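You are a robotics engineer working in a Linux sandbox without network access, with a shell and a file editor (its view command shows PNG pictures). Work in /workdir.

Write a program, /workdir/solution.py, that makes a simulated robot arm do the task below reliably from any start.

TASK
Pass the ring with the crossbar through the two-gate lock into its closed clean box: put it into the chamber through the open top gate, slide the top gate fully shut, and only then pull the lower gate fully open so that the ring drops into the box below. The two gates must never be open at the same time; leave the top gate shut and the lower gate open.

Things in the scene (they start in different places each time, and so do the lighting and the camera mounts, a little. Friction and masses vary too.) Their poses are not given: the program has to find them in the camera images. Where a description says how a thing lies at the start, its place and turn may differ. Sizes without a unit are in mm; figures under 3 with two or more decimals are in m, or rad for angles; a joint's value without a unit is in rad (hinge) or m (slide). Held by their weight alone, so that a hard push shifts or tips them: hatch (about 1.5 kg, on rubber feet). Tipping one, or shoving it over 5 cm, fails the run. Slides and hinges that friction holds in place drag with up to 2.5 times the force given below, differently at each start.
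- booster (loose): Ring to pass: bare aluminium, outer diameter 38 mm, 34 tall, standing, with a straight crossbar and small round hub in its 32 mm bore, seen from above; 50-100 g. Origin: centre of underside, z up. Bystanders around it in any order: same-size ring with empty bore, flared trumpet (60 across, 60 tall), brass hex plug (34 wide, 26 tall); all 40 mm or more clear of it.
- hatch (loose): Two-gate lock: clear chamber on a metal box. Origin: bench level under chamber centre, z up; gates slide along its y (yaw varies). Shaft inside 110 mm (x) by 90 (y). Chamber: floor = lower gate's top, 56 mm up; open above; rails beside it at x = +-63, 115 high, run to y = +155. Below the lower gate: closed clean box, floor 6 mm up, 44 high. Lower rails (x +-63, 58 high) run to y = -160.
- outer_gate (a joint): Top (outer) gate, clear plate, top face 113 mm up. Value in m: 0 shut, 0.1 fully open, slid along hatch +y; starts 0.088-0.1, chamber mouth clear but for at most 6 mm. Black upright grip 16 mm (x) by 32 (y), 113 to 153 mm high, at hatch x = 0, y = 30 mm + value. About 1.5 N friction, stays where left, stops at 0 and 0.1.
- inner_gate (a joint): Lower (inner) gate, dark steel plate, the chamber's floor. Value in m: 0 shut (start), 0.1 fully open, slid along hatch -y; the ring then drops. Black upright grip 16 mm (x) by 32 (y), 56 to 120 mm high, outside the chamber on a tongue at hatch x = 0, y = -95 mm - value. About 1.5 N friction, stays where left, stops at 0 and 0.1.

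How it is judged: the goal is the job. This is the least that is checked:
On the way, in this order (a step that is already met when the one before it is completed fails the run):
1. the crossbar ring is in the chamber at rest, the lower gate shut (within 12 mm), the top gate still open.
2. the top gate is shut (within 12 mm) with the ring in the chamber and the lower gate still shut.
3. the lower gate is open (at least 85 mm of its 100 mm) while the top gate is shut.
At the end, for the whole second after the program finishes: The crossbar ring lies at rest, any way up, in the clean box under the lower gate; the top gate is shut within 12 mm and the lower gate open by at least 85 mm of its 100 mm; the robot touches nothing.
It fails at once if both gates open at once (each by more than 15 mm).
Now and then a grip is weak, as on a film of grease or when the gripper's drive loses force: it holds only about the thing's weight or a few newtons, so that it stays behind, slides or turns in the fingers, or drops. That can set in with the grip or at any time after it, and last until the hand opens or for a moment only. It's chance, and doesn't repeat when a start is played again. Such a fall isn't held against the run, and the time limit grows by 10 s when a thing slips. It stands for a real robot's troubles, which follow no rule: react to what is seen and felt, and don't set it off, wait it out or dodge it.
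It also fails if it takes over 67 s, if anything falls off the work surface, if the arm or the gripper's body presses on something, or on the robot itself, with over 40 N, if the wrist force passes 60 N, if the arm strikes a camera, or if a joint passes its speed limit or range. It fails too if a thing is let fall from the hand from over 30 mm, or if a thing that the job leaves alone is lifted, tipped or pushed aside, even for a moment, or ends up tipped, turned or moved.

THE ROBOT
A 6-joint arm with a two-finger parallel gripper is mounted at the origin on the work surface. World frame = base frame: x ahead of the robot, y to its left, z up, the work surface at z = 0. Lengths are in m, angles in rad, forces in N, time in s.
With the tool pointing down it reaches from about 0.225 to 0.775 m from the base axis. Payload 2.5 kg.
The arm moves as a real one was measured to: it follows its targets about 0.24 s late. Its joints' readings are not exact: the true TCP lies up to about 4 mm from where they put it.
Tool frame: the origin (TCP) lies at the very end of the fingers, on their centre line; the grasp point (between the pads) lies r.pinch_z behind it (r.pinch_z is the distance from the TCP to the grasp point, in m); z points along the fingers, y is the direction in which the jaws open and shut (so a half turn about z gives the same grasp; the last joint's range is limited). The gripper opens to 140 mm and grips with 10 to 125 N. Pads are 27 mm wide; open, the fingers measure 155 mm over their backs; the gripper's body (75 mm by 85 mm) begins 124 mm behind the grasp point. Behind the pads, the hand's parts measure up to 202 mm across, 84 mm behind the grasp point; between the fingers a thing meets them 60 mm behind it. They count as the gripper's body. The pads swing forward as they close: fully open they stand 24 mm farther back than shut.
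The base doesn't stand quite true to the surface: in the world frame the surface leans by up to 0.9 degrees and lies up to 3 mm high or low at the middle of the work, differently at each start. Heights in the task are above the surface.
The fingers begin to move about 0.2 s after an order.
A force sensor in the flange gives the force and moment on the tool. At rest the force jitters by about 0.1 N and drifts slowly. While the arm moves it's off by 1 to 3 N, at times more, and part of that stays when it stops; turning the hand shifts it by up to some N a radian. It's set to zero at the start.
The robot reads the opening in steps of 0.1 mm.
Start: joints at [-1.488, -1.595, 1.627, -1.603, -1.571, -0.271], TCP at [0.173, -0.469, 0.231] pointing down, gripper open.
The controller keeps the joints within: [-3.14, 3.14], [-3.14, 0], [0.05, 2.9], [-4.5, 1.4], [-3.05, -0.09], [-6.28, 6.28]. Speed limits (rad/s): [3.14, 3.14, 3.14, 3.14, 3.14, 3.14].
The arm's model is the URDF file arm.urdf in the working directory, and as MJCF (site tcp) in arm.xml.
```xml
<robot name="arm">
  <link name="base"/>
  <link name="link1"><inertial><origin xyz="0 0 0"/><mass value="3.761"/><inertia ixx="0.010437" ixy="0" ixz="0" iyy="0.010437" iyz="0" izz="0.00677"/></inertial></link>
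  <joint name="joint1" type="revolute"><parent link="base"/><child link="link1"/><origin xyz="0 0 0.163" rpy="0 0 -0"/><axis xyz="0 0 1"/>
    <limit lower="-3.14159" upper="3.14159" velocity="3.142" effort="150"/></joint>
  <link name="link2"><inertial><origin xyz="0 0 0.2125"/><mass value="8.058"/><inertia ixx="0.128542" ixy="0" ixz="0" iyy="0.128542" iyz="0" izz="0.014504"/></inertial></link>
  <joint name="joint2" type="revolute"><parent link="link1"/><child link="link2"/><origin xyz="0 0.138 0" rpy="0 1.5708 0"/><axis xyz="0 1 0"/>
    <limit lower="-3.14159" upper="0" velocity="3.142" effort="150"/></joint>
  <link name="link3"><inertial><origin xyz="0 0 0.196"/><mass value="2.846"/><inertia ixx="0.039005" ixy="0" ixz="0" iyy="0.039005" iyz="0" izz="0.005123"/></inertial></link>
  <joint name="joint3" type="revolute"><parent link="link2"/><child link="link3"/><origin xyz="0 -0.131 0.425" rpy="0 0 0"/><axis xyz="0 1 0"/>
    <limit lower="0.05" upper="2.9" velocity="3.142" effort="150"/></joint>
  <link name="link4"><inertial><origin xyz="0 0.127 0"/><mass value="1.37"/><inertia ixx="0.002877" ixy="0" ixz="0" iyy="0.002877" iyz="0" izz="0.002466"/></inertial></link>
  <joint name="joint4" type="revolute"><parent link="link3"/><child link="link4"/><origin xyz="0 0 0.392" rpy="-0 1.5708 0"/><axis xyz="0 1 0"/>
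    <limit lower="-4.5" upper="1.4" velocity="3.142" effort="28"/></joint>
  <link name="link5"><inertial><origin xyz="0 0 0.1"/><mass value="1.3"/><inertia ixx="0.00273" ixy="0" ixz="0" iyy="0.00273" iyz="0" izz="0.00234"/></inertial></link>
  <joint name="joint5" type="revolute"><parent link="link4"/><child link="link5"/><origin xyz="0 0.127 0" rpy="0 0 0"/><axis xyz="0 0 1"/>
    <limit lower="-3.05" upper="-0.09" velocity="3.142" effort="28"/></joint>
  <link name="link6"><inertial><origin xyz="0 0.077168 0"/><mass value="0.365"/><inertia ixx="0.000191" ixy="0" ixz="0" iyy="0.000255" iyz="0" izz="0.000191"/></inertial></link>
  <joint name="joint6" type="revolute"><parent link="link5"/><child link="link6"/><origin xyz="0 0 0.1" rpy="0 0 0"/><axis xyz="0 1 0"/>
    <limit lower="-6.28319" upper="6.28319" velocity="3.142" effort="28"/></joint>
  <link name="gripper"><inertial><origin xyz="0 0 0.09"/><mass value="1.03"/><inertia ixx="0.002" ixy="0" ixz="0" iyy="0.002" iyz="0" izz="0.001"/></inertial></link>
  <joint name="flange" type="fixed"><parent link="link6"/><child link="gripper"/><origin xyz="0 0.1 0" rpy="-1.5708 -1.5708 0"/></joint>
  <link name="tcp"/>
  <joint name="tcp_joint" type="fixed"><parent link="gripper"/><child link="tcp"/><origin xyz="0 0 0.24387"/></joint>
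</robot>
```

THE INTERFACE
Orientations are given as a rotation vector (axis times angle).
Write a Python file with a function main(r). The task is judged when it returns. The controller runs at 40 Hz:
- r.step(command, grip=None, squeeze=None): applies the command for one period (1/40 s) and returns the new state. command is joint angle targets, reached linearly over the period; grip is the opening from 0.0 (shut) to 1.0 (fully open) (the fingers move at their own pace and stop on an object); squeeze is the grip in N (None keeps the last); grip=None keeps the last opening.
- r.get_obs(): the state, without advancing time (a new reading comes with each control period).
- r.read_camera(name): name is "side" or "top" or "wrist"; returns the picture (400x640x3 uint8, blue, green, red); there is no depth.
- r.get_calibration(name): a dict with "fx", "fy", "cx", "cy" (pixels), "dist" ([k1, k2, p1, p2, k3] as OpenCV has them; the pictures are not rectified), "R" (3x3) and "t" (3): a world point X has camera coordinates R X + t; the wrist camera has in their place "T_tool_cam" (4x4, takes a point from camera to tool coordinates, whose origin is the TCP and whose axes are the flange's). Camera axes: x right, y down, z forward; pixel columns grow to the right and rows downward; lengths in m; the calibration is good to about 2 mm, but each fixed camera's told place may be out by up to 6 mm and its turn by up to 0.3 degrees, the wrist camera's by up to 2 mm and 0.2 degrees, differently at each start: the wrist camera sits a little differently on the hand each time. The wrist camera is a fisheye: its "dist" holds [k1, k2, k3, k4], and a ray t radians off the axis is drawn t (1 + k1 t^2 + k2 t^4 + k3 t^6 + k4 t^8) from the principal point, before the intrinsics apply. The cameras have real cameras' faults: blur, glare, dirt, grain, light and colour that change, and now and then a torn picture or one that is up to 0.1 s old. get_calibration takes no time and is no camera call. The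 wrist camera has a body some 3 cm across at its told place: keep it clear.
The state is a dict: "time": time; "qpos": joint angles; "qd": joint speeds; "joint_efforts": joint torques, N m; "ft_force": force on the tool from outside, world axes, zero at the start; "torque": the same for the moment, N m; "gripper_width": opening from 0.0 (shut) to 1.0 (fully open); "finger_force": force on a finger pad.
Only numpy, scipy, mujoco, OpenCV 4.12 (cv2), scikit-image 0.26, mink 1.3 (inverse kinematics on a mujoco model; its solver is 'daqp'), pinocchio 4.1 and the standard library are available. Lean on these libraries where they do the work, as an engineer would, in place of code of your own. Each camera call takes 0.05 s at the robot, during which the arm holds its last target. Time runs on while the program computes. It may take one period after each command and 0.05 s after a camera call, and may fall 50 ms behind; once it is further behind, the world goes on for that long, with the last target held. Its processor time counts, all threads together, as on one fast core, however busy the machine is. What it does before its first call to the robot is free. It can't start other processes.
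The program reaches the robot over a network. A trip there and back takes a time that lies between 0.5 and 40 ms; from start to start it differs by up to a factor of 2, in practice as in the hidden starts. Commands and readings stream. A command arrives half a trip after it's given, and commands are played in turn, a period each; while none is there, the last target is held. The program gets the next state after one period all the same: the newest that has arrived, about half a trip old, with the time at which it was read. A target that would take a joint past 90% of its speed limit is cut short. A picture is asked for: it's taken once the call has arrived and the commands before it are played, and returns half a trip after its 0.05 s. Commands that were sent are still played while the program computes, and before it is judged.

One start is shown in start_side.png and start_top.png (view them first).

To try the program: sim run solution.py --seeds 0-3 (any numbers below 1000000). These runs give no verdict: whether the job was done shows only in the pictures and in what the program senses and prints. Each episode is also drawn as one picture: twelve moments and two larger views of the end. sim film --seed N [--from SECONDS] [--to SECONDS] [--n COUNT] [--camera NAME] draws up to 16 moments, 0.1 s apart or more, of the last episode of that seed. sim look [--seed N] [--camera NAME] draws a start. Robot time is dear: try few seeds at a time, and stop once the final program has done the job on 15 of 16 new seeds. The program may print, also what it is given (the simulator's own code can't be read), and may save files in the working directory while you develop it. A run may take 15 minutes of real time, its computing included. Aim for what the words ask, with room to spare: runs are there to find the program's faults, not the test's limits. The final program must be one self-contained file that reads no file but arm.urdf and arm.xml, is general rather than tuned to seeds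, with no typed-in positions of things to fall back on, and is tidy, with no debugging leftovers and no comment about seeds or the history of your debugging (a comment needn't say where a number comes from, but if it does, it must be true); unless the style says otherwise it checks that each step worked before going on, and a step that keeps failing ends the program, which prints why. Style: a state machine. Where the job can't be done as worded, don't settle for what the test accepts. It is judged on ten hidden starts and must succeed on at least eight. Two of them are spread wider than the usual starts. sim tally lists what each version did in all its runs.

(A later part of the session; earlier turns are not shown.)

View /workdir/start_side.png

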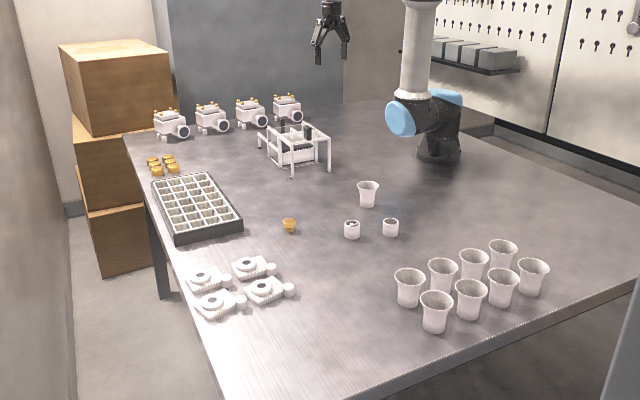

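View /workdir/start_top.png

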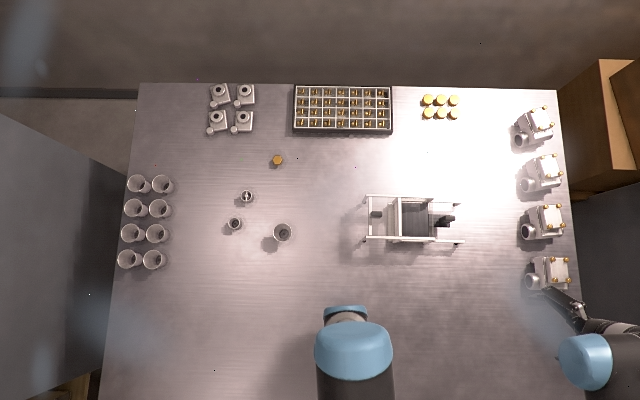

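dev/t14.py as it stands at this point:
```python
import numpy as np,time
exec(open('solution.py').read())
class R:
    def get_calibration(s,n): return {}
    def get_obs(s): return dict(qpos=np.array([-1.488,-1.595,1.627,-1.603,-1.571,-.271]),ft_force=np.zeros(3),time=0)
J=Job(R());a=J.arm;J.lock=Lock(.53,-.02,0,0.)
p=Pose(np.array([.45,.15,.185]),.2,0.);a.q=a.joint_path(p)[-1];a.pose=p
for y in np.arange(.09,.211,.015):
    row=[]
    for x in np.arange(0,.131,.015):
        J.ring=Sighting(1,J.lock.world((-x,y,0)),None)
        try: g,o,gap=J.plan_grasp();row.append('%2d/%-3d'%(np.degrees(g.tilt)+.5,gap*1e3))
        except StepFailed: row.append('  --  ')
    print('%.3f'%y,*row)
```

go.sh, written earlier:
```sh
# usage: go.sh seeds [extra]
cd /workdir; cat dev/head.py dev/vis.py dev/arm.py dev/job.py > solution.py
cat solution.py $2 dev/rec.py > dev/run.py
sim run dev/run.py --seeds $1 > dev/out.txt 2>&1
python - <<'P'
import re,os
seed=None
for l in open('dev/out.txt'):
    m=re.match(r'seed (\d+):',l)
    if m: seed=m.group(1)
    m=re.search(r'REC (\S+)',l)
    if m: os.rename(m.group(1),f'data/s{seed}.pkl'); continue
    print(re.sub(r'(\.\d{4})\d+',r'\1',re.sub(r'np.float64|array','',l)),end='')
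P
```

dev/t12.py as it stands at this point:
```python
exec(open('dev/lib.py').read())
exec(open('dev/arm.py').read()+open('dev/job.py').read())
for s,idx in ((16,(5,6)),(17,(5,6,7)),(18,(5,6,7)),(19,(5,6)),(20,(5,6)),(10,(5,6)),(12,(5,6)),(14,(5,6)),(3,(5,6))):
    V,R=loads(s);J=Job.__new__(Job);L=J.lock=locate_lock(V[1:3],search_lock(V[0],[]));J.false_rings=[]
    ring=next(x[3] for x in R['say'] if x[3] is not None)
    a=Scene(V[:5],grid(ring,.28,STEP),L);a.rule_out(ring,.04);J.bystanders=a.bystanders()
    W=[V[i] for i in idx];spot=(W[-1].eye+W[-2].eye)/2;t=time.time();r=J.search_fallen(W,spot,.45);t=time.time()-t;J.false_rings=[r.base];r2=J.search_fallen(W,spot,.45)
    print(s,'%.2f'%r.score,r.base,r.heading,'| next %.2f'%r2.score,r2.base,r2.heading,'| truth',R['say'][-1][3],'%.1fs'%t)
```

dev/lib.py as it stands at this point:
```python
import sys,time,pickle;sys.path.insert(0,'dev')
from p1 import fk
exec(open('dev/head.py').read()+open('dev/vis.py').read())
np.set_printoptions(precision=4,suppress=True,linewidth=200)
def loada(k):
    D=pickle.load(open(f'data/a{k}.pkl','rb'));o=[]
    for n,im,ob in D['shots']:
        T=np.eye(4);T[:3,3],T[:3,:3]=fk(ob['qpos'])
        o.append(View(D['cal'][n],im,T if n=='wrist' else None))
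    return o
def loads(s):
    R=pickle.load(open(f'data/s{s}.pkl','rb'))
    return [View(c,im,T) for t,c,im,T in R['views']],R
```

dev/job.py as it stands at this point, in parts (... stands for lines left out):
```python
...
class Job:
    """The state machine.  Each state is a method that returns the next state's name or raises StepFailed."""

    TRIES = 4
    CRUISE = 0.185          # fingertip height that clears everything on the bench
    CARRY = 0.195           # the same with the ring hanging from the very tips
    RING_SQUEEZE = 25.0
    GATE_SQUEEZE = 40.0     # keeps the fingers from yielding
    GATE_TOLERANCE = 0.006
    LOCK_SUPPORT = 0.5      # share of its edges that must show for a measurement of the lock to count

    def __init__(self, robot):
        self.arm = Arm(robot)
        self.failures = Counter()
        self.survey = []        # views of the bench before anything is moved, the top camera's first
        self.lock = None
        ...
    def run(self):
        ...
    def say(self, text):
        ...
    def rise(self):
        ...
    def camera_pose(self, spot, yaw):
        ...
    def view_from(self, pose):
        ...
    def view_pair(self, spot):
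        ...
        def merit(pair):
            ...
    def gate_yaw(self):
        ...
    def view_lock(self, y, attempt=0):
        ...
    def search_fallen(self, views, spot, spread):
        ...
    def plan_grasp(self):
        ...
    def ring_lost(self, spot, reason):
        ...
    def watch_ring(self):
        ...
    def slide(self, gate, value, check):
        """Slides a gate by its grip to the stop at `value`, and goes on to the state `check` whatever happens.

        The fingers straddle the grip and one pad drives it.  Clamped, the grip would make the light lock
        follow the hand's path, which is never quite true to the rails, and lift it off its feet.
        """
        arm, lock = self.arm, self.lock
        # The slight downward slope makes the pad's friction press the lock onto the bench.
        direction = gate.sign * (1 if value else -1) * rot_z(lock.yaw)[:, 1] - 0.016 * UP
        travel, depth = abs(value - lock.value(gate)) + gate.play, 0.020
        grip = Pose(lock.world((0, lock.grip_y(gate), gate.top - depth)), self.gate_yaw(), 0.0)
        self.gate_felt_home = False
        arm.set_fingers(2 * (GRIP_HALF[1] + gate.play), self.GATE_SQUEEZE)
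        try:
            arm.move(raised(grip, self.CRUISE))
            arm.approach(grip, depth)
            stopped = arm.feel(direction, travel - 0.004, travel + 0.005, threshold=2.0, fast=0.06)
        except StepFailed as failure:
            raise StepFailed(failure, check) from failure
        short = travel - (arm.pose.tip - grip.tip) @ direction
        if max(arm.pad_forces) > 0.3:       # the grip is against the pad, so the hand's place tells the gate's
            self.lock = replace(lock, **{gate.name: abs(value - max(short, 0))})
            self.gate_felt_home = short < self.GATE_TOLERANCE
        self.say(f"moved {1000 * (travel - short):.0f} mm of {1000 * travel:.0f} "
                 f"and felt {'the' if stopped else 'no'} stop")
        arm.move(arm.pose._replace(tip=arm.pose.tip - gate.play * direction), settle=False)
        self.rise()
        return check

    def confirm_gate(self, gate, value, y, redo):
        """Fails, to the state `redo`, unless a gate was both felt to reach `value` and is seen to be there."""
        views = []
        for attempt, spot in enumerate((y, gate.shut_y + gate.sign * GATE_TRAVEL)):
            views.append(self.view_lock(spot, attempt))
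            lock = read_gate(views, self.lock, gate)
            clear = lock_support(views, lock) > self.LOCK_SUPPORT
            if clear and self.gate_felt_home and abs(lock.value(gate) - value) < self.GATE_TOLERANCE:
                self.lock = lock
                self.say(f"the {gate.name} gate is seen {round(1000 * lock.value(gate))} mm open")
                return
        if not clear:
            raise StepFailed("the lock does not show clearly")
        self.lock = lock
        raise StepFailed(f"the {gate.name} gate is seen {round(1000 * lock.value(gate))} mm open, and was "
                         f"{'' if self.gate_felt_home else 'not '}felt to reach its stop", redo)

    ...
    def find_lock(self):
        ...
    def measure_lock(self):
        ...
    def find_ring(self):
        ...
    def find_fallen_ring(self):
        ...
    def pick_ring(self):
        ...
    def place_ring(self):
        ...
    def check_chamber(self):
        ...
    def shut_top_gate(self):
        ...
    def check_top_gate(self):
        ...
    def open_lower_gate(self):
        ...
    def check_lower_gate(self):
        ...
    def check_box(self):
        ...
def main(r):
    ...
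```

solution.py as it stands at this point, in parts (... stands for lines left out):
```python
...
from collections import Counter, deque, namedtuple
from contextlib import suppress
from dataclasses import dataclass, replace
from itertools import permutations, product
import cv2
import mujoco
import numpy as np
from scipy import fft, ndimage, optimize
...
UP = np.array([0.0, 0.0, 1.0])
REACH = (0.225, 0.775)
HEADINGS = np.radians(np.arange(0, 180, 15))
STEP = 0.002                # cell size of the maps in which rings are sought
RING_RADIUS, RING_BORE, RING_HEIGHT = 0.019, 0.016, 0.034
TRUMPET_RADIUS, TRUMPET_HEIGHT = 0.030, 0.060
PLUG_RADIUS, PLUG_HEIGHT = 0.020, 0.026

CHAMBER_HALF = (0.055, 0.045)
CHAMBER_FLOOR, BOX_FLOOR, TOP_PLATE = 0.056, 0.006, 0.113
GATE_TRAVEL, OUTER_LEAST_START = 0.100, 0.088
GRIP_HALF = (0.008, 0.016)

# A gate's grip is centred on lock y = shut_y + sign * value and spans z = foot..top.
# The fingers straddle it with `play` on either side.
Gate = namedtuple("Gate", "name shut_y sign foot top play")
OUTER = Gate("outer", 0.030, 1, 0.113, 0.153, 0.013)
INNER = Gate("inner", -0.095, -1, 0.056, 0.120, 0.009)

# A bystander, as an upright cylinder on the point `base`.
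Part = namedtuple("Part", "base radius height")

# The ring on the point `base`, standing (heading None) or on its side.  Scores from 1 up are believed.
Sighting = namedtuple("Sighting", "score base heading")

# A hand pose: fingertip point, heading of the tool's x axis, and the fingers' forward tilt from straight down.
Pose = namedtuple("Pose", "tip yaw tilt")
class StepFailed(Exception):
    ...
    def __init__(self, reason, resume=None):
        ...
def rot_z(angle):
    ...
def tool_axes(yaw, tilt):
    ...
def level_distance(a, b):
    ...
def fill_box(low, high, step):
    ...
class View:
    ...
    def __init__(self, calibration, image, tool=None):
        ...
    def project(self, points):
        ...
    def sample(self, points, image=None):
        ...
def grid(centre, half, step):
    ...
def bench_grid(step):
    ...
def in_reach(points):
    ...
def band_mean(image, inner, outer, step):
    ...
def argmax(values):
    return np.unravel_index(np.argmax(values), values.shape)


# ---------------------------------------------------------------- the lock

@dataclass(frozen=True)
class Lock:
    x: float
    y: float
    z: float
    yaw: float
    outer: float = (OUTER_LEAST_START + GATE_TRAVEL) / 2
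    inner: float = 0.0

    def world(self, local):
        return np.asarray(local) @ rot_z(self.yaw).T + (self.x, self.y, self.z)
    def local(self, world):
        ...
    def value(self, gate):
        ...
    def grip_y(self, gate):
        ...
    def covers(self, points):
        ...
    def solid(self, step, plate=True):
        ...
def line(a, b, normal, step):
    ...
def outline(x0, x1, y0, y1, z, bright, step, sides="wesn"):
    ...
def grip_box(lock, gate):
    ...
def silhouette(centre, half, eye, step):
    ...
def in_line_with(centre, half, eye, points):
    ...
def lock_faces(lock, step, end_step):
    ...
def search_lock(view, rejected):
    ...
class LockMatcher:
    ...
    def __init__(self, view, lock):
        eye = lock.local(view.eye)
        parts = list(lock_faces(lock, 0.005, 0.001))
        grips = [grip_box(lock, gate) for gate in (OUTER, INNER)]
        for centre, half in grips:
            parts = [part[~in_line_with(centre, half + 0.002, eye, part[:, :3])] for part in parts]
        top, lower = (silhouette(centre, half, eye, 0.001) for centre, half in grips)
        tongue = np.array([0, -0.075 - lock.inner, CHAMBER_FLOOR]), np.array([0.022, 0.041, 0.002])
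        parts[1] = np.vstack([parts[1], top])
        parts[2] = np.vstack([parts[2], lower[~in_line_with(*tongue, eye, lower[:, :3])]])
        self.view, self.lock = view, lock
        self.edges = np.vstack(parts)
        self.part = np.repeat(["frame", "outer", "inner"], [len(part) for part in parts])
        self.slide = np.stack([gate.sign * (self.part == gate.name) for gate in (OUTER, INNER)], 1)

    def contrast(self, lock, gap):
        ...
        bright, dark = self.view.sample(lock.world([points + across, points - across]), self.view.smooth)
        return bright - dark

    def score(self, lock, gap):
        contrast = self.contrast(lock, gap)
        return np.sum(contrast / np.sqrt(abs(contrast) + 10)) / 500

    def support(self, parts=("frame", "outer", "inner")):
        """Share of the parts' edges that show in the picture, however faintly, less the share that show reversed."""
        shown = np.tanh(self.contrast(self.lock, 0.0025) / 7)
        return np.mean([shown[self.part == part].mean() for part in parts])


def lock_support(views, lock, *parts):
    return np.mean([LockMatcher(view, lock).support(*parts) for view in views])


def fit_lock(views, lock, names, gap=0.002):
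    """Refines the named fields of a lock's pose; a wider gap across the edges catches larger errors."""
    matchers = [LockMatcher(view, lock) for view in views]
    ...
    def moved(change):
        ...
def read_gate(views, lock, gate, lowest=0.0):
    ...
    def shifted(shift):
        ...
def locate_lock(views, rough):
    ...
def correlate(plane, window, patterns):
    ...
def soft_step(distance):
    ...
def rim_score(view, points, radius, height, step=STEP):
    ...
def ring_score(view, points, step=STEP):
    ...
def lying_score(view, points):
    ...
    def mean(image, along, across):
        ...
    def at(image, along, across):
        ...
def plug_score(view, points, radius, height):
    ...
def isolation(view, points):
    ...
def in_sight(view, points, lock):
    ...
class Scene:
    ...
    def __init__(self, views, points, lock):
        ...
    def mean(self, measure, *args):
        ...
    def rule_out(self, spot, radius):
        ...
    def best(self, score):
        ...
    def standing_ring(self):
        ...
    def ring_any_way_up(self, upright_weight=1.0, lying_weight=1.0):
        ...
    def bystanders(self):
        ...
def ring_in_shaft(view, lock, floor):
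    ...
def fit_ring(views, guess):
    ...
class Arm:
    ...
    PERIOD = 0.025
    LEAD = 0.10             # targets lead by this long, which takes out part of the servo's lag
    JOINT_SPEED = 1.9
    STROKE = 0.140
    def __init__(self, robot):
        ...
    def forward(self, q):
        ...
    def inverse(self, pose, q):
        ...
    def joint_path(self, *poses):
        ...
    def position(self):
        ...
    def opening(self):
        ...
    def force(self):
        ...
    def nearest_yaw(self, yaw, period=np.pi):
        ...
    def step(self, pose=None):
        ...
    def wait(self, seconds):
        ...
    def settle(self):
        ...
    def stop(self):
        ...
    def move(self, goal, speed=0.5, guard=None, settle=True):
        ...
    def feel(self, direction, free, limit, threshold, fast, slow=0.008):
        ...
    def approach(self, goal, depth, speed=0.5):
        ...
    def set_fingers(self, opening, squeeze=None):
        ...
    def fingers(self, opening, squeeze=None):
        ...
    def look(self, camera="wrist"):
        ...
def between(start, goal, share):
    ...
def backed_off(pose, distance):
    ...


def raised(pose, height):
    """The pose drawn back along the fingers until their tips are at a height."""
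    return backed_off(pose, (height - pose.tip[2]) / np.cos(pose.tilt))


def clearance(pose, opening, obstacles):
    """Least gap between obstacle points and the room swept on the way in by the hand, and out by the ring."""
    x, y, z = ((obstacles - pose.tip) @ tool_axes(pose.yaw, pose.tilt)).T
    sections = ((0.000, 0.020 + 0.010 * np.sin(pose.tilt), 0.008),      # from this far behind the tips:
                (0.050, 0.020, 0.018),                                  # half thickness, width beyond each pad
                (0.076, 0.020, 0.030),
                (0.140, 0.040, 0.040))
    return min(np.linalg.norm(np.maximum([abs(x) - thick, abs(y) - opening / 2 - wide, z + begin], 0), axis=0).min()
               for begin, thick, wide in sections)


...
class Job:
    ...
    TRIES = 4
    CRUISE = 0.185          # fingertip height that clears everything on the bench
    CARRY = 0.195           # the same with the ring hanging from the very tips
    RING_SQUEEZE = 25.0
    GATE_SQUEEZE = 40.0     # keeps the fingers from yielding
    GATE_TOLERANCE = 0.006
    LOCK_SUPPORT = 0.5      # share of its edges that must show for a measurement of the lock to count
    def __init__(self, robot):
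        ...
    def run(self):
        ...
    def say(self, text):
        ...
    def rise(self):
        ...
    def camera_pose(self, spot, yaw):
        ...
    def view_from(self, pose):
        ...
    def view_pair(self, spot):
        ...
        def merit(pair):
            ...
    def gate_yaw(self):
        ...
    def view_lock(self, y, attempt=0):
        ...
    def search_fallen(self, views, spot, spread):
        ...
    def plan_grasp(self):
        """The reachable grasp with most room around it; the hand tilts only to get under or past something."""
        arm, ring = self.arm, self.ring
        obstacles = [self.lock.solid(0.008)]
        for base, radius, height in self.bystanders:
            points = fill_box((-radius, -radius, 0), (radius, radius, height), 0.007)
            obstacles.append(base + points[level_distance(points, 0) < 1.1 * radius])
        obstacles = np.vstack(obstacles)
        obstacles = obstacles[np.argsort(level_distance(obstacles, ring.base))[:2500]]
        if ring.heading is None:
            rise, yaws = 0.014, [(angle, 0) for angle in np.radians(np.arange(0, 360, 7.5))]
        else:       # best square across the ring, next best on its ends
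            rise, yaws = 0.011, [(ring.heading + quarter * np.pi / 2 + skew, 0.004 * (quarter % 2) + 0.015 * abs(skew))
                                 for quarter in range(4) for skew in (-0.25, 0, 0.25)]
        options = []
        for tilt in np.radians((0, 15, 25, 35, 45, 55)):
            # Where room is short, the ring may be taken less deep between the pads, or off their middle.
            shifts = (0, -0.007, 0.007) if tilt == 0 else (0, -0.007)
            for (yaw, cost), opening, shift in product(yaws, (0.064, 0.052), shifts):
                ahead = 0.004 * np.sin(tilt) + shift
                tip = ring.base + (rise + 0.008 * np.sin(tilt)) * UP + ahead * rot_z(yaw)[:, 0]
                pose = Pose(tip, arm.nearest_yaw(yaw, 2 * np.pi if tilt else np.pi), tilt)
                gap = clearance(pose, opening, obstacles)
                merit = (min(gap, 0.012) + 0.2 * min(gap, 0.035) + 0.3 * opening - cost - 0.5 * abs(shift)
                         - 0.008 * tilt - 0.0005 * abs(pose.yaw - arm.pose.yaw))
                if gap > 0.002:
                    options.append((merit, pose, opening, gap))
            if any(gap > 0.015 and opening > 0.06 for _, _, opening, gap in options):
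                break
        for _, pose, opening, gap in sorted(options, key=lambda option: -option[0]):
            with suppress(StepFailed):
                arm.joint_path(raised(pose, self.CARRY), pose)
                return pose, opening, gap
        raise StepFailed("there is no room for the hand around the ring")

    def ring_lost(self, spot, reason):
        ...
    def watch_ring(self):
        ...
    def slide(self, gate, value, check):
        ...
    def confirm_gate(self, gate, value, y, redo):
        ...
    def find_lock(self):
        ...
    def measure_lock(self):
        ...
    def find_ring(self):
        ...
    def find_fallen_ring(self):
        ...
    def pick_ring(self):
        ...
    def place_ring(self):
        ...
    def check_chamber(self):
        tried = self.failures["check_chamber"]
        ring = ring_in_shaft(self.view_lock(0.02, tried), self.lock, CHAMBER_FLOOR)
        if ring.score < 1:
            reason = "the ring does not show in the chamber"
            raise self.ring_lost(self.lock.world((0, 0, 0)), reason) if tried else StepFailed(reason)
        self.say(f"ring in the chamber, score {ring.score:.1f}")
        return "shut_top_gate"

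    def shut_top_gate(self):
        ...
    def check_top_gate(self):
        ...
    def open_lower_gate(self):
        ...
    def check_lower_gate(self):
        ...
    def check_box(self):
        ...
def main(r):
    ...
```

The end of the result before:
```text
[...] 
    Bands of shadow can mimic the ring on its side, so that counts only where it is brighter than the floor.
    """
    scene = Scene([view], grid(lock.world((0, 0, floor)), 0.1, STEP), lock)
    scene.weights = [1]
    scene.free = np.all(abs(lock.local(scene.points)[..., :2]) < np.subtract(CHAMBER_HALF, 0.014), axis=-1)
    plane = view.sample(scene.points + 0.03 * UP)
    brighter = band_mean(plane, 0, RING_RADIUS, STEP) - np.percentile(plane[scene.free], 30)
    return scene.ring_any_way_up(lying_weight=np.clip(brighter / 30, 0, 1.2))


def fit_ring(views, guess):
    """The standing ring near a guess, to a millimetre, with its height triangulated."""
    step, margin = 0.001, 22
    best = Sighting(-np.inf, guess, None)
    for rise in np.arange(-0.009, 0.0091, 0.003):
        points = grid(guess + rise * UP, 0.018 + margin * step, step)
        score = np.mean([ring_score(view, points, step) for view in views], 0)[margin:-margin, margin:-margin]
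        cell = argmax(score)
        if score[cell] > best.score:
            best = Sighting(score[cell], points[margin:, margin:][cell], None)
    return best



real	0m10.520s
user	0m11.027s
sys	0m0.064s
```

```bash
cd /workdir; python - <<'E'
exec(open('dev/ed.py').read())
s=open('dev/arm.py').read()
s=s[:s.index("def clearance")]+'''def clearance(pose, opening, ring_centre, obstacles):
    """Least gap between obstacle points and the room swept on the way in by the hand, and out by the ring."""
    axes = tool_axes(pose.yaw, pose.tilt)
    x, y, z = ((obstacles - pose.tip) @ axes).T
    gaps = [np.linalg.norm(np.maximum([abs(x) - thick, abs(y) - opening / 2 - wide, z + begin], 0), axis=0).min()
            for begin, thick, wide in HAND_SECTIONS]
    x, y, z = ((obstacles - ring_centre) @ axes).T
    stretch = RING_RADIUS * (np.cos(pose.tilt) - 1) + RING_HEIGHT / 2 * np.sin(pose.tilt)
    beside = np.hypot(np.maximum(abs(x) - stretch, 0), y) - RING_RADIUS
    return min(*gaps, np.hypot(np.maximum(beside, 0), np.maximum(z, 0)).min())


'''
open('dev/arm.py','w').write(s)
s=open('dev/head.py').read()
s=sub(s,"# A gate's grip",'''# The hand's outline: from this far behind the tips on, its half thickness and its width beyond each pad's face.
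HAND_SECTIONS = ((0.000, 0.015, 0.008), (0.050, 0.020, 0.018), (0.076, 0.020, 0.030), (0.140, 0.040, 0.040))

# A gate's grip''')
open('dev/head.py','w').write(s)
s=open('dev/job.py').read()
s=sub(s,"clearance(pose, opening, obstacles)","clearance(pose, opening, ring.base + RING_HEIGHT / 2 * UP, obstacles)")
s=sub(s,'''            raise self.ring_lost(self.lock.world((0, 0, 0)), reason) if tried else StepFailed(reason)
''','''            if tried:
                raise self.ring_lost(self.lock.world((0, 0, 0)), reason)
            raise StepFailed(reason)
''')
open('dev/job.py','w').write(s)
s=open('dev/vis.py').read()
s=sub(s,"class Lock:\n",'class Lock:\n    """The lock\'s pose and how far each of its gates is open."""\n\n')
s=sub(s,'''def lock_support(views, lock, *parts):
    return np.mean([LockMatcher(view, lock).support(*parts) for view in views])''','''def lock_support(views, lock, parts=PARTS):
    return np.mean([LockMatcher(view, lock).support(parts) for view in views])''')
s=sub(s,'def support(self, parts=("frame", "outer", "inner")):','def support(self, parts):').replace('np.repeat(["frame", "outer", "inner"],','np.repeat(PARTS,')
s=s.replace("PARTS","LOCK_PARTS")
open('dev/vis.py','w').write(s)
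s=open('dev/head.py').read()
s=sub(s,"0.120, 0.009)\n",'0.120, 0.009)\nLOCK_PARTS = ("frame", OUTER.name, INNER.name)\n')
open('dev/head.py','w').write(s)
E
cat dev/head.py dev/vis.py dev/arm.py dev/job.py > solution.py; awk 'length>120' solution.py; python dev/t14.py; sim run solution.py --seeds 100-107 > f1.txt; grep -vE "s  [a-z_]+$|drawn|printed" f1.txt
```

```text
0.090 55/6   55/2     --     --     --   55/5   15/8    0/17   0/32 
0.105 55/5   45/4     --     --     --   45/6   15/14   0/17   0/32 
0.120 55/13  45/6   45/2     --     --   45/6   15/10   0/17   0/32 
0.135 55/11  45/10    --     --     --     --   55/10   0/17   0/32 
0.150 35/10  35/8   35/4     --     --     --    0/2    0/17   0/32 
0.165 25/14  35/11  35/9     --     --     --    0/5    0/18   0/33 
0.180 15/19  15/16  15/16   0/8   55/10   0/6    0/13   0/25   0/35 
0.195  0/15   0/15   0/15   0/16   0/18   0/20   0/26   0/35   0/37 
0.210  0/30   0/30   0/30   0/31   0/33   0/35   0/35   0/36   0/39 
seed 100: ran (36.59 s, 2.36 s of it while the program computed)
  peaks (forces smoothed over 0.04 s; joint_speed as a share of its limit): {'wrist_N': 12.15, 'joint_speed': 0.56}
      3.6 s  lock at (0.457, -0.154, -0.001), yaw -0.28
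      7.2 s  ring at [ 0.574  0.117 -0.002], score 1.7
      7.2 s  grasp with a tilt of 0 degrees and 70 mm of room
     19.3 s  ring in the chamber, score 1.7
     24.5 s  moved 111 mm of 113 and felt the stop
     26.3 s  the outer gate is seen 1 mm open
     31.7 s  moved 107 mm of 109 and felt the stop
     33.9 s  the inner gate is seen 100 mm open
     35.3 s  ring at rest in the box, score 3.6
     35.3 s  done: the ring is in the clean box, the top gate shut and the lower gate open
seed 101: ran (37.78 s, 2.27 s of it while the program computed)
  peaks (forces smoothed over 0.04 s; joint_speed as a share of its limit): {'wrist_N': 10.61, 'joint_speed': 0.56}
      3.9 s  lock at (0.502, -0.107, -0.002), yaw 0.06
      8.0 s  ring at [ 0.439  0.455 -0.004], score 1.7
      8.0 s  grasp with a tilt of 0 degrees and 82 mm of room
     20.7 s  ring in the chamber, score 1.7
     25.8 s  moved 103 mm of 106 and felt the stop
     27.6 s  the outer gate is seen 2 mm open
     33.0 s  moved 107 mm of 109 and felt the stop
     35.2 s  the inner gate is seen 99 mm open
     36.5 s  ring at rest in the box, score 2.2
     36.5 s  done: the ring is in the clean box, the top gate shut and the lower gate open
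seed 102: ran (38.77 s, 2.52 s of it while the program computed)
  peaks (forces smoothed over 0.04 s; joint_speed as a share of its limit): {'wrist_N': 9.63, 'joint_speed': 0.56}
      4.4 s  lock at (0.626, 0.015, -0.005), yaw -0.12
      8.2 s  ring at [ 0.592  0.333 -0.004], score 1.6
      8.2 s  grasp with a tilt of 0 degrees and 32 mm of room
     21.1 s  ring in the chamber, score 1.7
     26.5 s  moved 109 mm of 109 and felt the stop
     28.4 s  the outer gate is seen 0 mm open
     34.0 s  moved 108 mm of 109 and felt the stop
     36.2 s  the inner gate is seen 99 mm open
     37.5 s  ring at rest in the box, score 1.4
     37.5 s  done: the ring is in the clean box, the top gate shut and the lower gate open
seed 103: ran (37.31 s, 2.52 s of it while the program computed)
  peaks (forces smoothed over 0.04 s; joint_speed as a share of its limit): {'wrist_N': 9.39, 'joint_speed': 0.56}
      3.9 s  lock at (0.510, -0.107, -0.004), yaw 0.22
      7.2 s  ring at [ 0.471  0.15  -0.005], score 1.6
      7.2 s  grasp with a tilt of 0 degrees and 41 mm of room
     20.0 s  ring in the chamber, score 1.6
     25.2 s  moved 110 mm of 112 and felt the stop
     27.0 s  the outer gate is seen 1 mm open
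     32.4 s  moved 106 mm of 109 and felt the stop
     34.6 s  the inner gate is seen 100 mm open
     36.0 s  ring at rest in the box, score 3.1
     36.0 s  done: the ring is in the clean box, the top gate shut and the lower gate open
seed 104: ran (37.6 s, 2.42 s of it while the program computed)
  peaks (forces smoothed over 0.04 s; joint_speed as a share of its limit): {'wrist_N': 10.26, 'joint_speed': 0.56}
      4.0 s  lock at (0.548, -0.081, -0.003), yaw -0.23
      7.6 s  ring at [ 0.56   0.293 -0.001], score 1.7
      7.6 s  grasp with a tilt of 0 degrees and 46 mm of room
     20.1 s  ring in the chamber, score 1.7
     25.5 s  moved 105 mm of 106 and felt the stop
     27.3 s  the outer gate is seen 0 mm open
     32.9 s  moved 108 mm of 109 and felt the stop
     35.1 s  the inner gate is seen 100 mm open
     36.3 s  ring at rest in the box, score 2.1
     36.3 s  done: the ring is in the clean box, the top gate shut and the lower gate open
seed 105: ran (37.38 s, 2.35 s of it while the program computed)
  peaks (forces smoothed over 0.04 s; joint_speed as a share of its limit): {'wrist_N': 10.77, 'joint_speed': 0.56}
      4.1 s  lock at (0.509, -0.019, 0.002), yaw 0.00
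      7.7 s  ring at [0.42  0.186 0.002], score 1.7
      7.7 s  grasp with a tilt of 0 degrees and 35 mm of room
     20.5 s  ring in the chamber, score 1.7
     25.5 s  moved 104 mm of 107 and felt the stop
     27.3 s  the outer gate is seen 1 mm open
     32.6 s  moved 106 mm of 109 and felt the stop
     34.8 s  the inner gate is seen 100 mm open
     36.1 s  ring at rest in the box, score 5.6
     36.1 s  done: the ring is in the clean box, the top gate shut and the lower gate open
seed 106: ran (37.69 s, 2.27 s of it while the program computed)
  peaks (forces smoothed over 0.04 s; joint_speed as a share of its limit): {'wrist_N': 8.46, 'joint_speed': 0.56}
      4.3 s  lock at (0.541, -0.040, -0.000), yaw -0.02
      7.5 s  ring at [0.566 0.286 0.001], score 1.6
      7.5 s  grasp with a tilt of 0 degrees and 78 mm of room
     20.0 s  ring in the chamber, score 1.7
     25.4 s  moved 113 mm of 113 and felt the stop
     27.2 s  the outer gate is seen 0 mm open
     32.9 s  moved 109 mm of 109 and felt the stop
     35.0 s  the inner gate is seen 99 mm open
     36.4 s  ring at rest in the box, score 2.1
     36.4 s  done: the ring is in the clean box, the top gate shut and the lower gate open
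seed 107: ran (36.93 s, 2.31 s of it while the program computed)
  peaks (forces smoothed over 0.04 s; joint_speed as a share of its limit): {'wrist_N': 11.5, 'joint_speed': 0.56}
      3.9 s  lock at (0.459, -0.073, -0.001), yaw 0.14
      7.5 s  ring at [ 0.562  0.183 -0.005], score 1.4
      7.5 s  grasp with a tilt of 0 degrees and 31 mm of room
     19.7 s  ring in the chamber, score 1.6
     24.9 s  moved 106 mm of 107 and felt the stop
     26.7 s  the outer gate is seen 1 mm open
     32.1 s  moved 107 mm of 109 and felt the stop
     34.3 s  the inner gate is seen 99 mm open
     35.6 s  ring at rest in the box, score 3.6
     35.6 s  done: the ring is in the clean box, the top gate shut and the lower gate open
8 run
```

```bash
cd /workdir; sim run solution.py --seeds 108-115 > f2.txt; grep -vE "s  [a-z_]+$|drawn|printed" f2.txt; python - <<'E'
import re,cv2,numpy as np
F=re.findall(r'seed (\d+) drawn, picture: (\S+)',open('f1.txt').read()+open('f2.txt').read())
T=[]
for s,f in F:
    im=cv2.imread(f)[675:,:600];c=cv2.resize(im[120:270,150:450],(480,240),interpolation=cv2.INTER_CUBIC);cv2.putText(c,s,(5,20),0,.7,(0,0,255),2);T.append(c)
cv2.imwrite('m.png',np.vstack([np.hstack(T[i:i+4]) for i in range(0,16,4)]))
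E
```

View /workdir/m.png

```text
seed 108: ran (38.42 s, 2.25 s of it while the program computed)
  peaks (forces smoothed over 0.04 s; joint_speed as a share of its limit): {'wrist_N': 10.93, 'joint_speed': 0.56}
      3.7 s  lock at (0.464, -0.154, -0.001), yaw -0.09
      7.3 s  ring at [ 0.502  0.274 -0.   ], score 1.7
      7.3 s  grasp with a tilt of 0 degrees and 31 mm of room
     20.9 s  ring in the chamber, score 1.8
     26.2 s  moved 104 mm of 104 and felt the stop
     28.0 s  the outer gate is seen 0 mm open
     33.6 s  moved 108 mm of 109 and felt the stop
     35.8 s  the inner gate is seen 99 mm open
     37.1 s  ring at rest in the box, score 3.9
     37.1 s  done: the ring is in the clean box, the top gate shut and the lower gate open
seed 109: ran (36.03 s, 2.2 s of it while the program computed)
  peaks (forces smoothed over 0.04 s; joint_speed as a share of its limit): {'wrist_N': 12.73, 'joint_speed': 0.57}
      3.8 s  lock at (0.462, -0.077, 0.003), yaw -0.10
      7.4 s  ring at [0.634 0.281 0.001], score 1.6
      7.4 s  grasp with a tilt of 0 degrees and 36 mm of room
     19.6 s  ring in the chamber, score 1.8
     24.4 s  moved 105 mm of 111 and felt the stop
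     26.2 s  the outer gate is seen 2 mm open
     31.3 s  moved 104 mm of 109 and felt the stop
     33.4 s  the inner gate is seen 100 mm open
     34.7 s  ring at rest in the box, score 2.7
     34.7 s  done: the ring is in the clean box, the top gate shut and the lower gate open
seed 110: ran (38.31 s, 2.7 s of it while the program computed)
  peaks (forces smoothed over 0.04 s; joint_speed as a share of its limit): {'wrist_N': 9.68, 'joint_speed': 0.56}
      3.7 s  lock at (0.521, -0.175, -0.000), yaw 0.00
      7.9 s  ring at [0.67  0.253 0.001], score 1.6
      7.9 s  grasp with a tilt of 0 degrees and 56 mm of room
     20.9 s  ring in the chamber, score 1.7
     26.1 s  moved 103 mm of 103 and felt the stop
     28.0 s  the outer gate is seen 1 mm open
     33.5 s  moved 108 mm of 109 and felt the stop
     35.7 s  the inner gate is seen 98 mm open
     37.0 s  ring at rest in the box, score 2.0
     37.0 s  done: the ring is in the clean box, the top gate shut and the lower gate open
seed 111: ran (38.23 s, 2.73 s of it while the program computed)
  peaks (forces smoothed over 0.04 s; joint_speed as a share of its limit): {'wrist_N': 8.72, 'joint_speed': 0.56}
      3.9 s  lock at (0.604, -0.219, 0.003), yaw 0.09
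      8.0 s  ring at [0.51  0.274 0.001], score 1.7
      8.0 s  grasp with a tilt of 0 degrees and 35 mm of room
     21.0 s  ring in the chamber, score 1.6
     26.1 s  moved 109 mm of 111 and felt the stop
     27.9 s  the outer gate is seen 1 mm open
     33.4 s  moved 107 mm of 109 and felt the stop
     35.6 s  the inner gate is seen 100 mm open
     36.9 s  ring at rest in the box, score 2.2
     36.9 s  done: the ring is in the clean box, the top gate shut and the lower gate open
seed 112: ran (37.28 s, 2.35 s of it while the program computed)
  peaks (forces smoothed over 0.04 s; joint_speed as a share of its limit): {'wrist_N': 9.17, 'joint_speed': 0.56}
      4.1 s  lock at (0.548, -0.060, -0.002), yaw -0.29
      8.0 s  ring at [ 0.61   0.344 -0.004], score 1.7
      8.0 s  grasp with a tilt of 0 degrees and 74 mm of room
     20.5 s  ring in the chamber, score 1.7
     25.4 s  moved 100 mm of 103 and felt the stop
     27.2 s  the outer gate is seen 1 mm open
     32.5 s  moved 106 mm of 109 and felt the stop
     34.7 s  the inner gate is seen 100 mm open
     36.0 s  ring at rest in the box, score 2.9
     36.0 s  done: the ring is in the clean box, the top gate shut and the lower gate open
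seed 113: ran (38.15 s, 2.49 s of it while the program computed)
  peaks (forces smoothed over 0.04 s; joint_speed as a share of its limit): {'wrist_N': 7.6, 'joint_speed': 0.56}
      4.0 s  lock at (0.581, -0.114, 0.001), yaw 0.07
      7.6 s  ring at [ 0.596  0.255 -0.001], score 1.5
      7.6 s  grasp with a tilt of 0 degrees and 37 mm of room
     21.0 s  ring in the chamber, score 1.7
     26.0 s  moved 105 mm of 107 and felt the stop
     27.9 s  the outer gate is seen 1 mm open
     33.3 s  moved 107 mm of 109 and felt the stop
     35.5 s  the inner gate is seen 99 mm open
     36.9 s  ring at rest in the box, score 4.1
     36.9 s  done: the ring is in the clean box, the top gate shut and the lower gate open
seed 114: ran (37.94 s, 1.88 s of it while the program computed)
  peaks (forces smoothed over 0.04 s; joint_speed as a share of its limit): {'wrist_N': 8.38, 'joint_speed': 0.57}
      3.9 s  lock at (0.669, -0.238, -0.000), yaw 0.12
      7.7 s  ring at [ 0.464  0.25  -0.004], score 1.6
      7.7 s  grasp with a tilt of 0 degrees and 35 mm of room
     20.4 s  ring in the chamber, score 1.8
     25.4 s  moved 108 mm of 112 and felt the stop
     27.2 s  the outer gate is seen 2 mm open
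     32.7 s  moved 106 mm of 109 and felt the stop
     35.3 s  the inner gate is seen 100 mm open
     36.6 s  ring at rest in the box, score 2.3
     36.6 s  done: the ring is in the clean box, the top gate shut and the lower gate open
seed 115: ran (37.2 s, 2.37 s of it while the program computed)
  peaks (forces smoothed over 0.04 s; joint_speed as a share of its limit): {'wrist_N': 11.78, 'joint_speed': 0.56}
      3.9 s  lock at (0.491, -0.093, -0.003), yaw 0.19
      7.7 s  ring at [ 0.637  0.235 -0.005], score 1.6
      7.7 s  grasp with a tilt of 0 degrees and 43 mm of room
     20.0 s  ring in the chamber, score 1.6
     25.1 s  moved 101 mm of 102 and felt the stop
     27.0 s  the outer gate is seen 1 mm open
     32.4 s  moved 107 mm of 109 and felt the stop
     34.6 s  the inner gate is seen 100 mm open
     35.9 s  ring at rest in the box, score 3.6
     35.9 s  done: the ring is in the clean box, the top gate shut and the lower gate open
8 run
```

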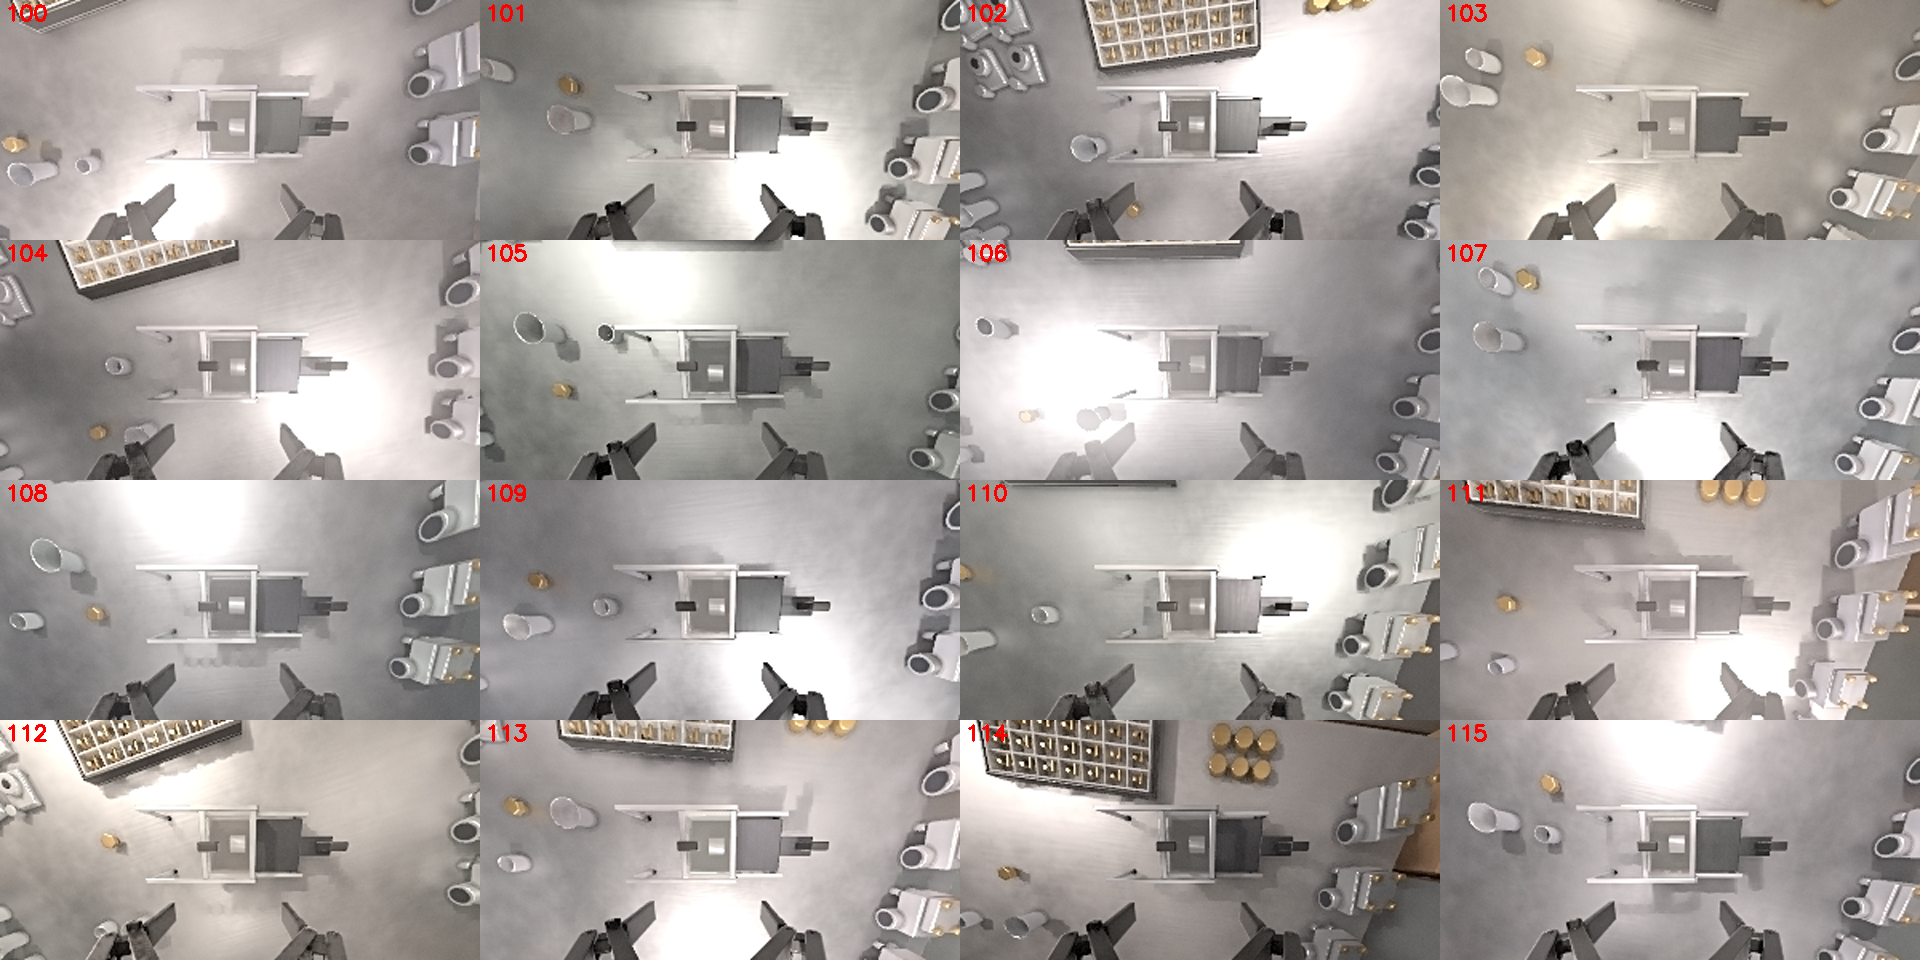

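```bash
cd /workdir; python - <<'E'
exec(open('dev/ed.py').read())
s=open('dev/job.py').read()
s=sub(s,"    GATE_TOLERANCE = 0.006\n","    SEEN_TOLERANCE = 0.006  # of a gate's value, measured against the frame in the same picture\n    FELT_TOLERANCE = 0.011  # of a gate's value by the hand's place, which has the hand-eye error in it\n")
s=sub(s,"short < self.GATE_TOLERANCE","short < self.FELT_TOLERANCE").replace("self.GATE_TOLERANCE","self.SEEN_TOLERANCE")
s=sub(s,"travel - 0.004, travel + 0.005","travel - 0.006, travel + 0.006")
open('dev/job.py','w').write(s)
s=open('dev/head.py').read()
s=sub(s,"0.120, 0.009)","0.120, 0.011)")
open('dev/head.py','w').write(s)
E
bash dev/go.sh 13-13 | grep -vE "s  [a-z_]+$|drawn"; (echo "DROPS=1;WHEN=(0.5,1.7)"; cat dev/drop.py) > dev/drop1.py; bash dev/go.sh 40-42 dev/drop1.py | grep -vE "s  [a-z_]+$"
```

```text
seed 13: ran (54.18 s, 2.25 s of it while the program computed)
  peaks (forces smoothed over 0.04 s; joint_speed as a share of its limit): {'wrist_N': 8.43, 'joint_speed': 0.58}
  printed:
      4.1 s  lock at (0.573, -0.022, -0.001), yaw -0.15
      7.2 s  ring at [0.588 0.113 0.   ], score 1.6
      7.2 s  grasp with a tilt of 45 degrees and 2 mm of room
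     15.5 s  place_ring failed: the ring slipped out of the fingers
     20.5 s  ring standing at [ 0.587  0.124 -0.001], score 1.4
     20.5 s  grasp with a tilt of 25 degrees and 2 mm of room
     34.9 s  ring in the chamber, score 1.8
     40.1 s  moved 100 mm of 103 and felt the stop
     41.9 s  the outer gate is seen 1 mm open
     47.4 s  moved 108 mm of 111 and felt the stop
     49.6 s  the inner gate is seen 100 mm open
     51.0 s  check_box failed: the ring is still rolling
     52.9 s  ring at rest in the box, score 2.4
     52.9 s  done: the ring is in the clean box, the top gate shut and the lower gate open
1 run
seed 40: ran (34.98 s, 5.22 s of it while the program computed)
  peaks (forces smoothed over 0.04 s; joint_speed as a share of its limit): {'wrist_N': 4.0, 'joint_speed': 0.51}
  printed:
      4.0 s  lock at (0.531, -0.085, -0.001), yaw -0.27
      7.8 s  ring at [ 0.413  0.346 -0.001], score 1.7
      7.8 s  grasp with a tilt of 0 degrees and 77 mm of room
       [harness drop after 1.48 s]
     14.3 s  place_ring failed: the ring slipped out of the fingers
     21.3 s  ring on its side at [ 0.506  0.01  -0.001], score 1.5
     21.3 s  pick_ring failed: there is no room for the hand around the ring
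     24.9 s  ring on its side at [ 0.506  0.01  -0.001], score 1.4
     24.9 s  pick_ring failed: there is no room for the hand around the ring
     29.2 s  ring on its side at [ 0.506  0.01  -0.001], score 1.4
     29.2 s  pick_ring failed: there is no room for the hand around the ring
     33.3 s  ring on its side at [ 0.506  0.01  -0.001], score 1.4
     33.3 s  pick_ring failed: there is no room for the hand around the ring
     33.3 s  giving up, as pick_ring keeps failing: there is no room for the hand around the ring
seed 41: ran (47.53 s, 2.91 s of it while the program computed)
  peaks (forces smoothed over 0.04 s; joint_speed as a share of its limit): {'wrist_N': 9.34, 'joint_speed': 0.57}
  printed:
      4.1 s  lock at (0.659, -0.167, 0.006), yaw 0.19
      7.5 s  ring at [0.55  0.137 0.004], score 1.6
      7.5 s  grasp with a tilt of 0 degrees and 48 mm of room
       [harness drop after 1.12 s]
     13.5 s  place_ring failed: the ring slipped out of the fingers
     19.1 s  ring on its side at [0.561 0.122 0.006], score 2.7
     19.1 s  grasp with a tilt of 0 degrees and 67 mm of room
     30.2 s  ring in the chamber, score 4.8
     35.3 s  moved 109 mm of 113 and felt the stop
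     37.1 s  the outer gate is seen 2 mm open
     42.6 s  moved 108 mm of 111 and felt the stop
     44.9 s  the inner gate is seen 101 mm open
     46.2 s  ring at rest in the box, score 1.7
     46.2 s  done: the ring is in the clean box, the top gate shut and the lower gate open
seed 42: ran (47.3 s, 2.73 s of it while the program computed)
  peaks (forces smoothed over 0.04 s; joint_speed as a share of its limit): {'wrist_N': 8.72, 'joint_speed': 0.56}
  printed:
      4.2 s  lock at (0.667, -0.156, 0.000), yaw 0.12
      8.1 s  ring at [0.396 0.255 0.001], score 1.7
      8.1 s  grasp with a tilt of 0 degrees and 41 mm of room
       [harness drop after 1.59 s]
     14.4 s  place_ring failed: the ring slipped out of the fingers
     17.5 s  ring on its side at [0.553 0.025 0.   ], score 2.3
     17.5 s  grasp with a tilt of 0 degrees and 25 mm of room
     29.1 s  ring in the chamber, score 3.6
     34.6 s  moved 103 mm of 102 and felt the stop
     36.4 s  the outer gate is seen 0 mm open
     42.4 s  moved 111 mm of 111 and felt the stop
     44.7 s  the inner gate is seen 99 mm open
     46.0 s  ring at rest in the box, score 1.7
     46.0 s  done: the ring is in the clean box, the top gate shut and the lower gate open
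seed 40 drawn, picture: /workdir/pics/film_61_40.png
seed 41 drawn, picture: /workdir/pics/film_61_41.png
seed 42 drawn, picture: /workdir/pics/film_61_42.png
3 run
```

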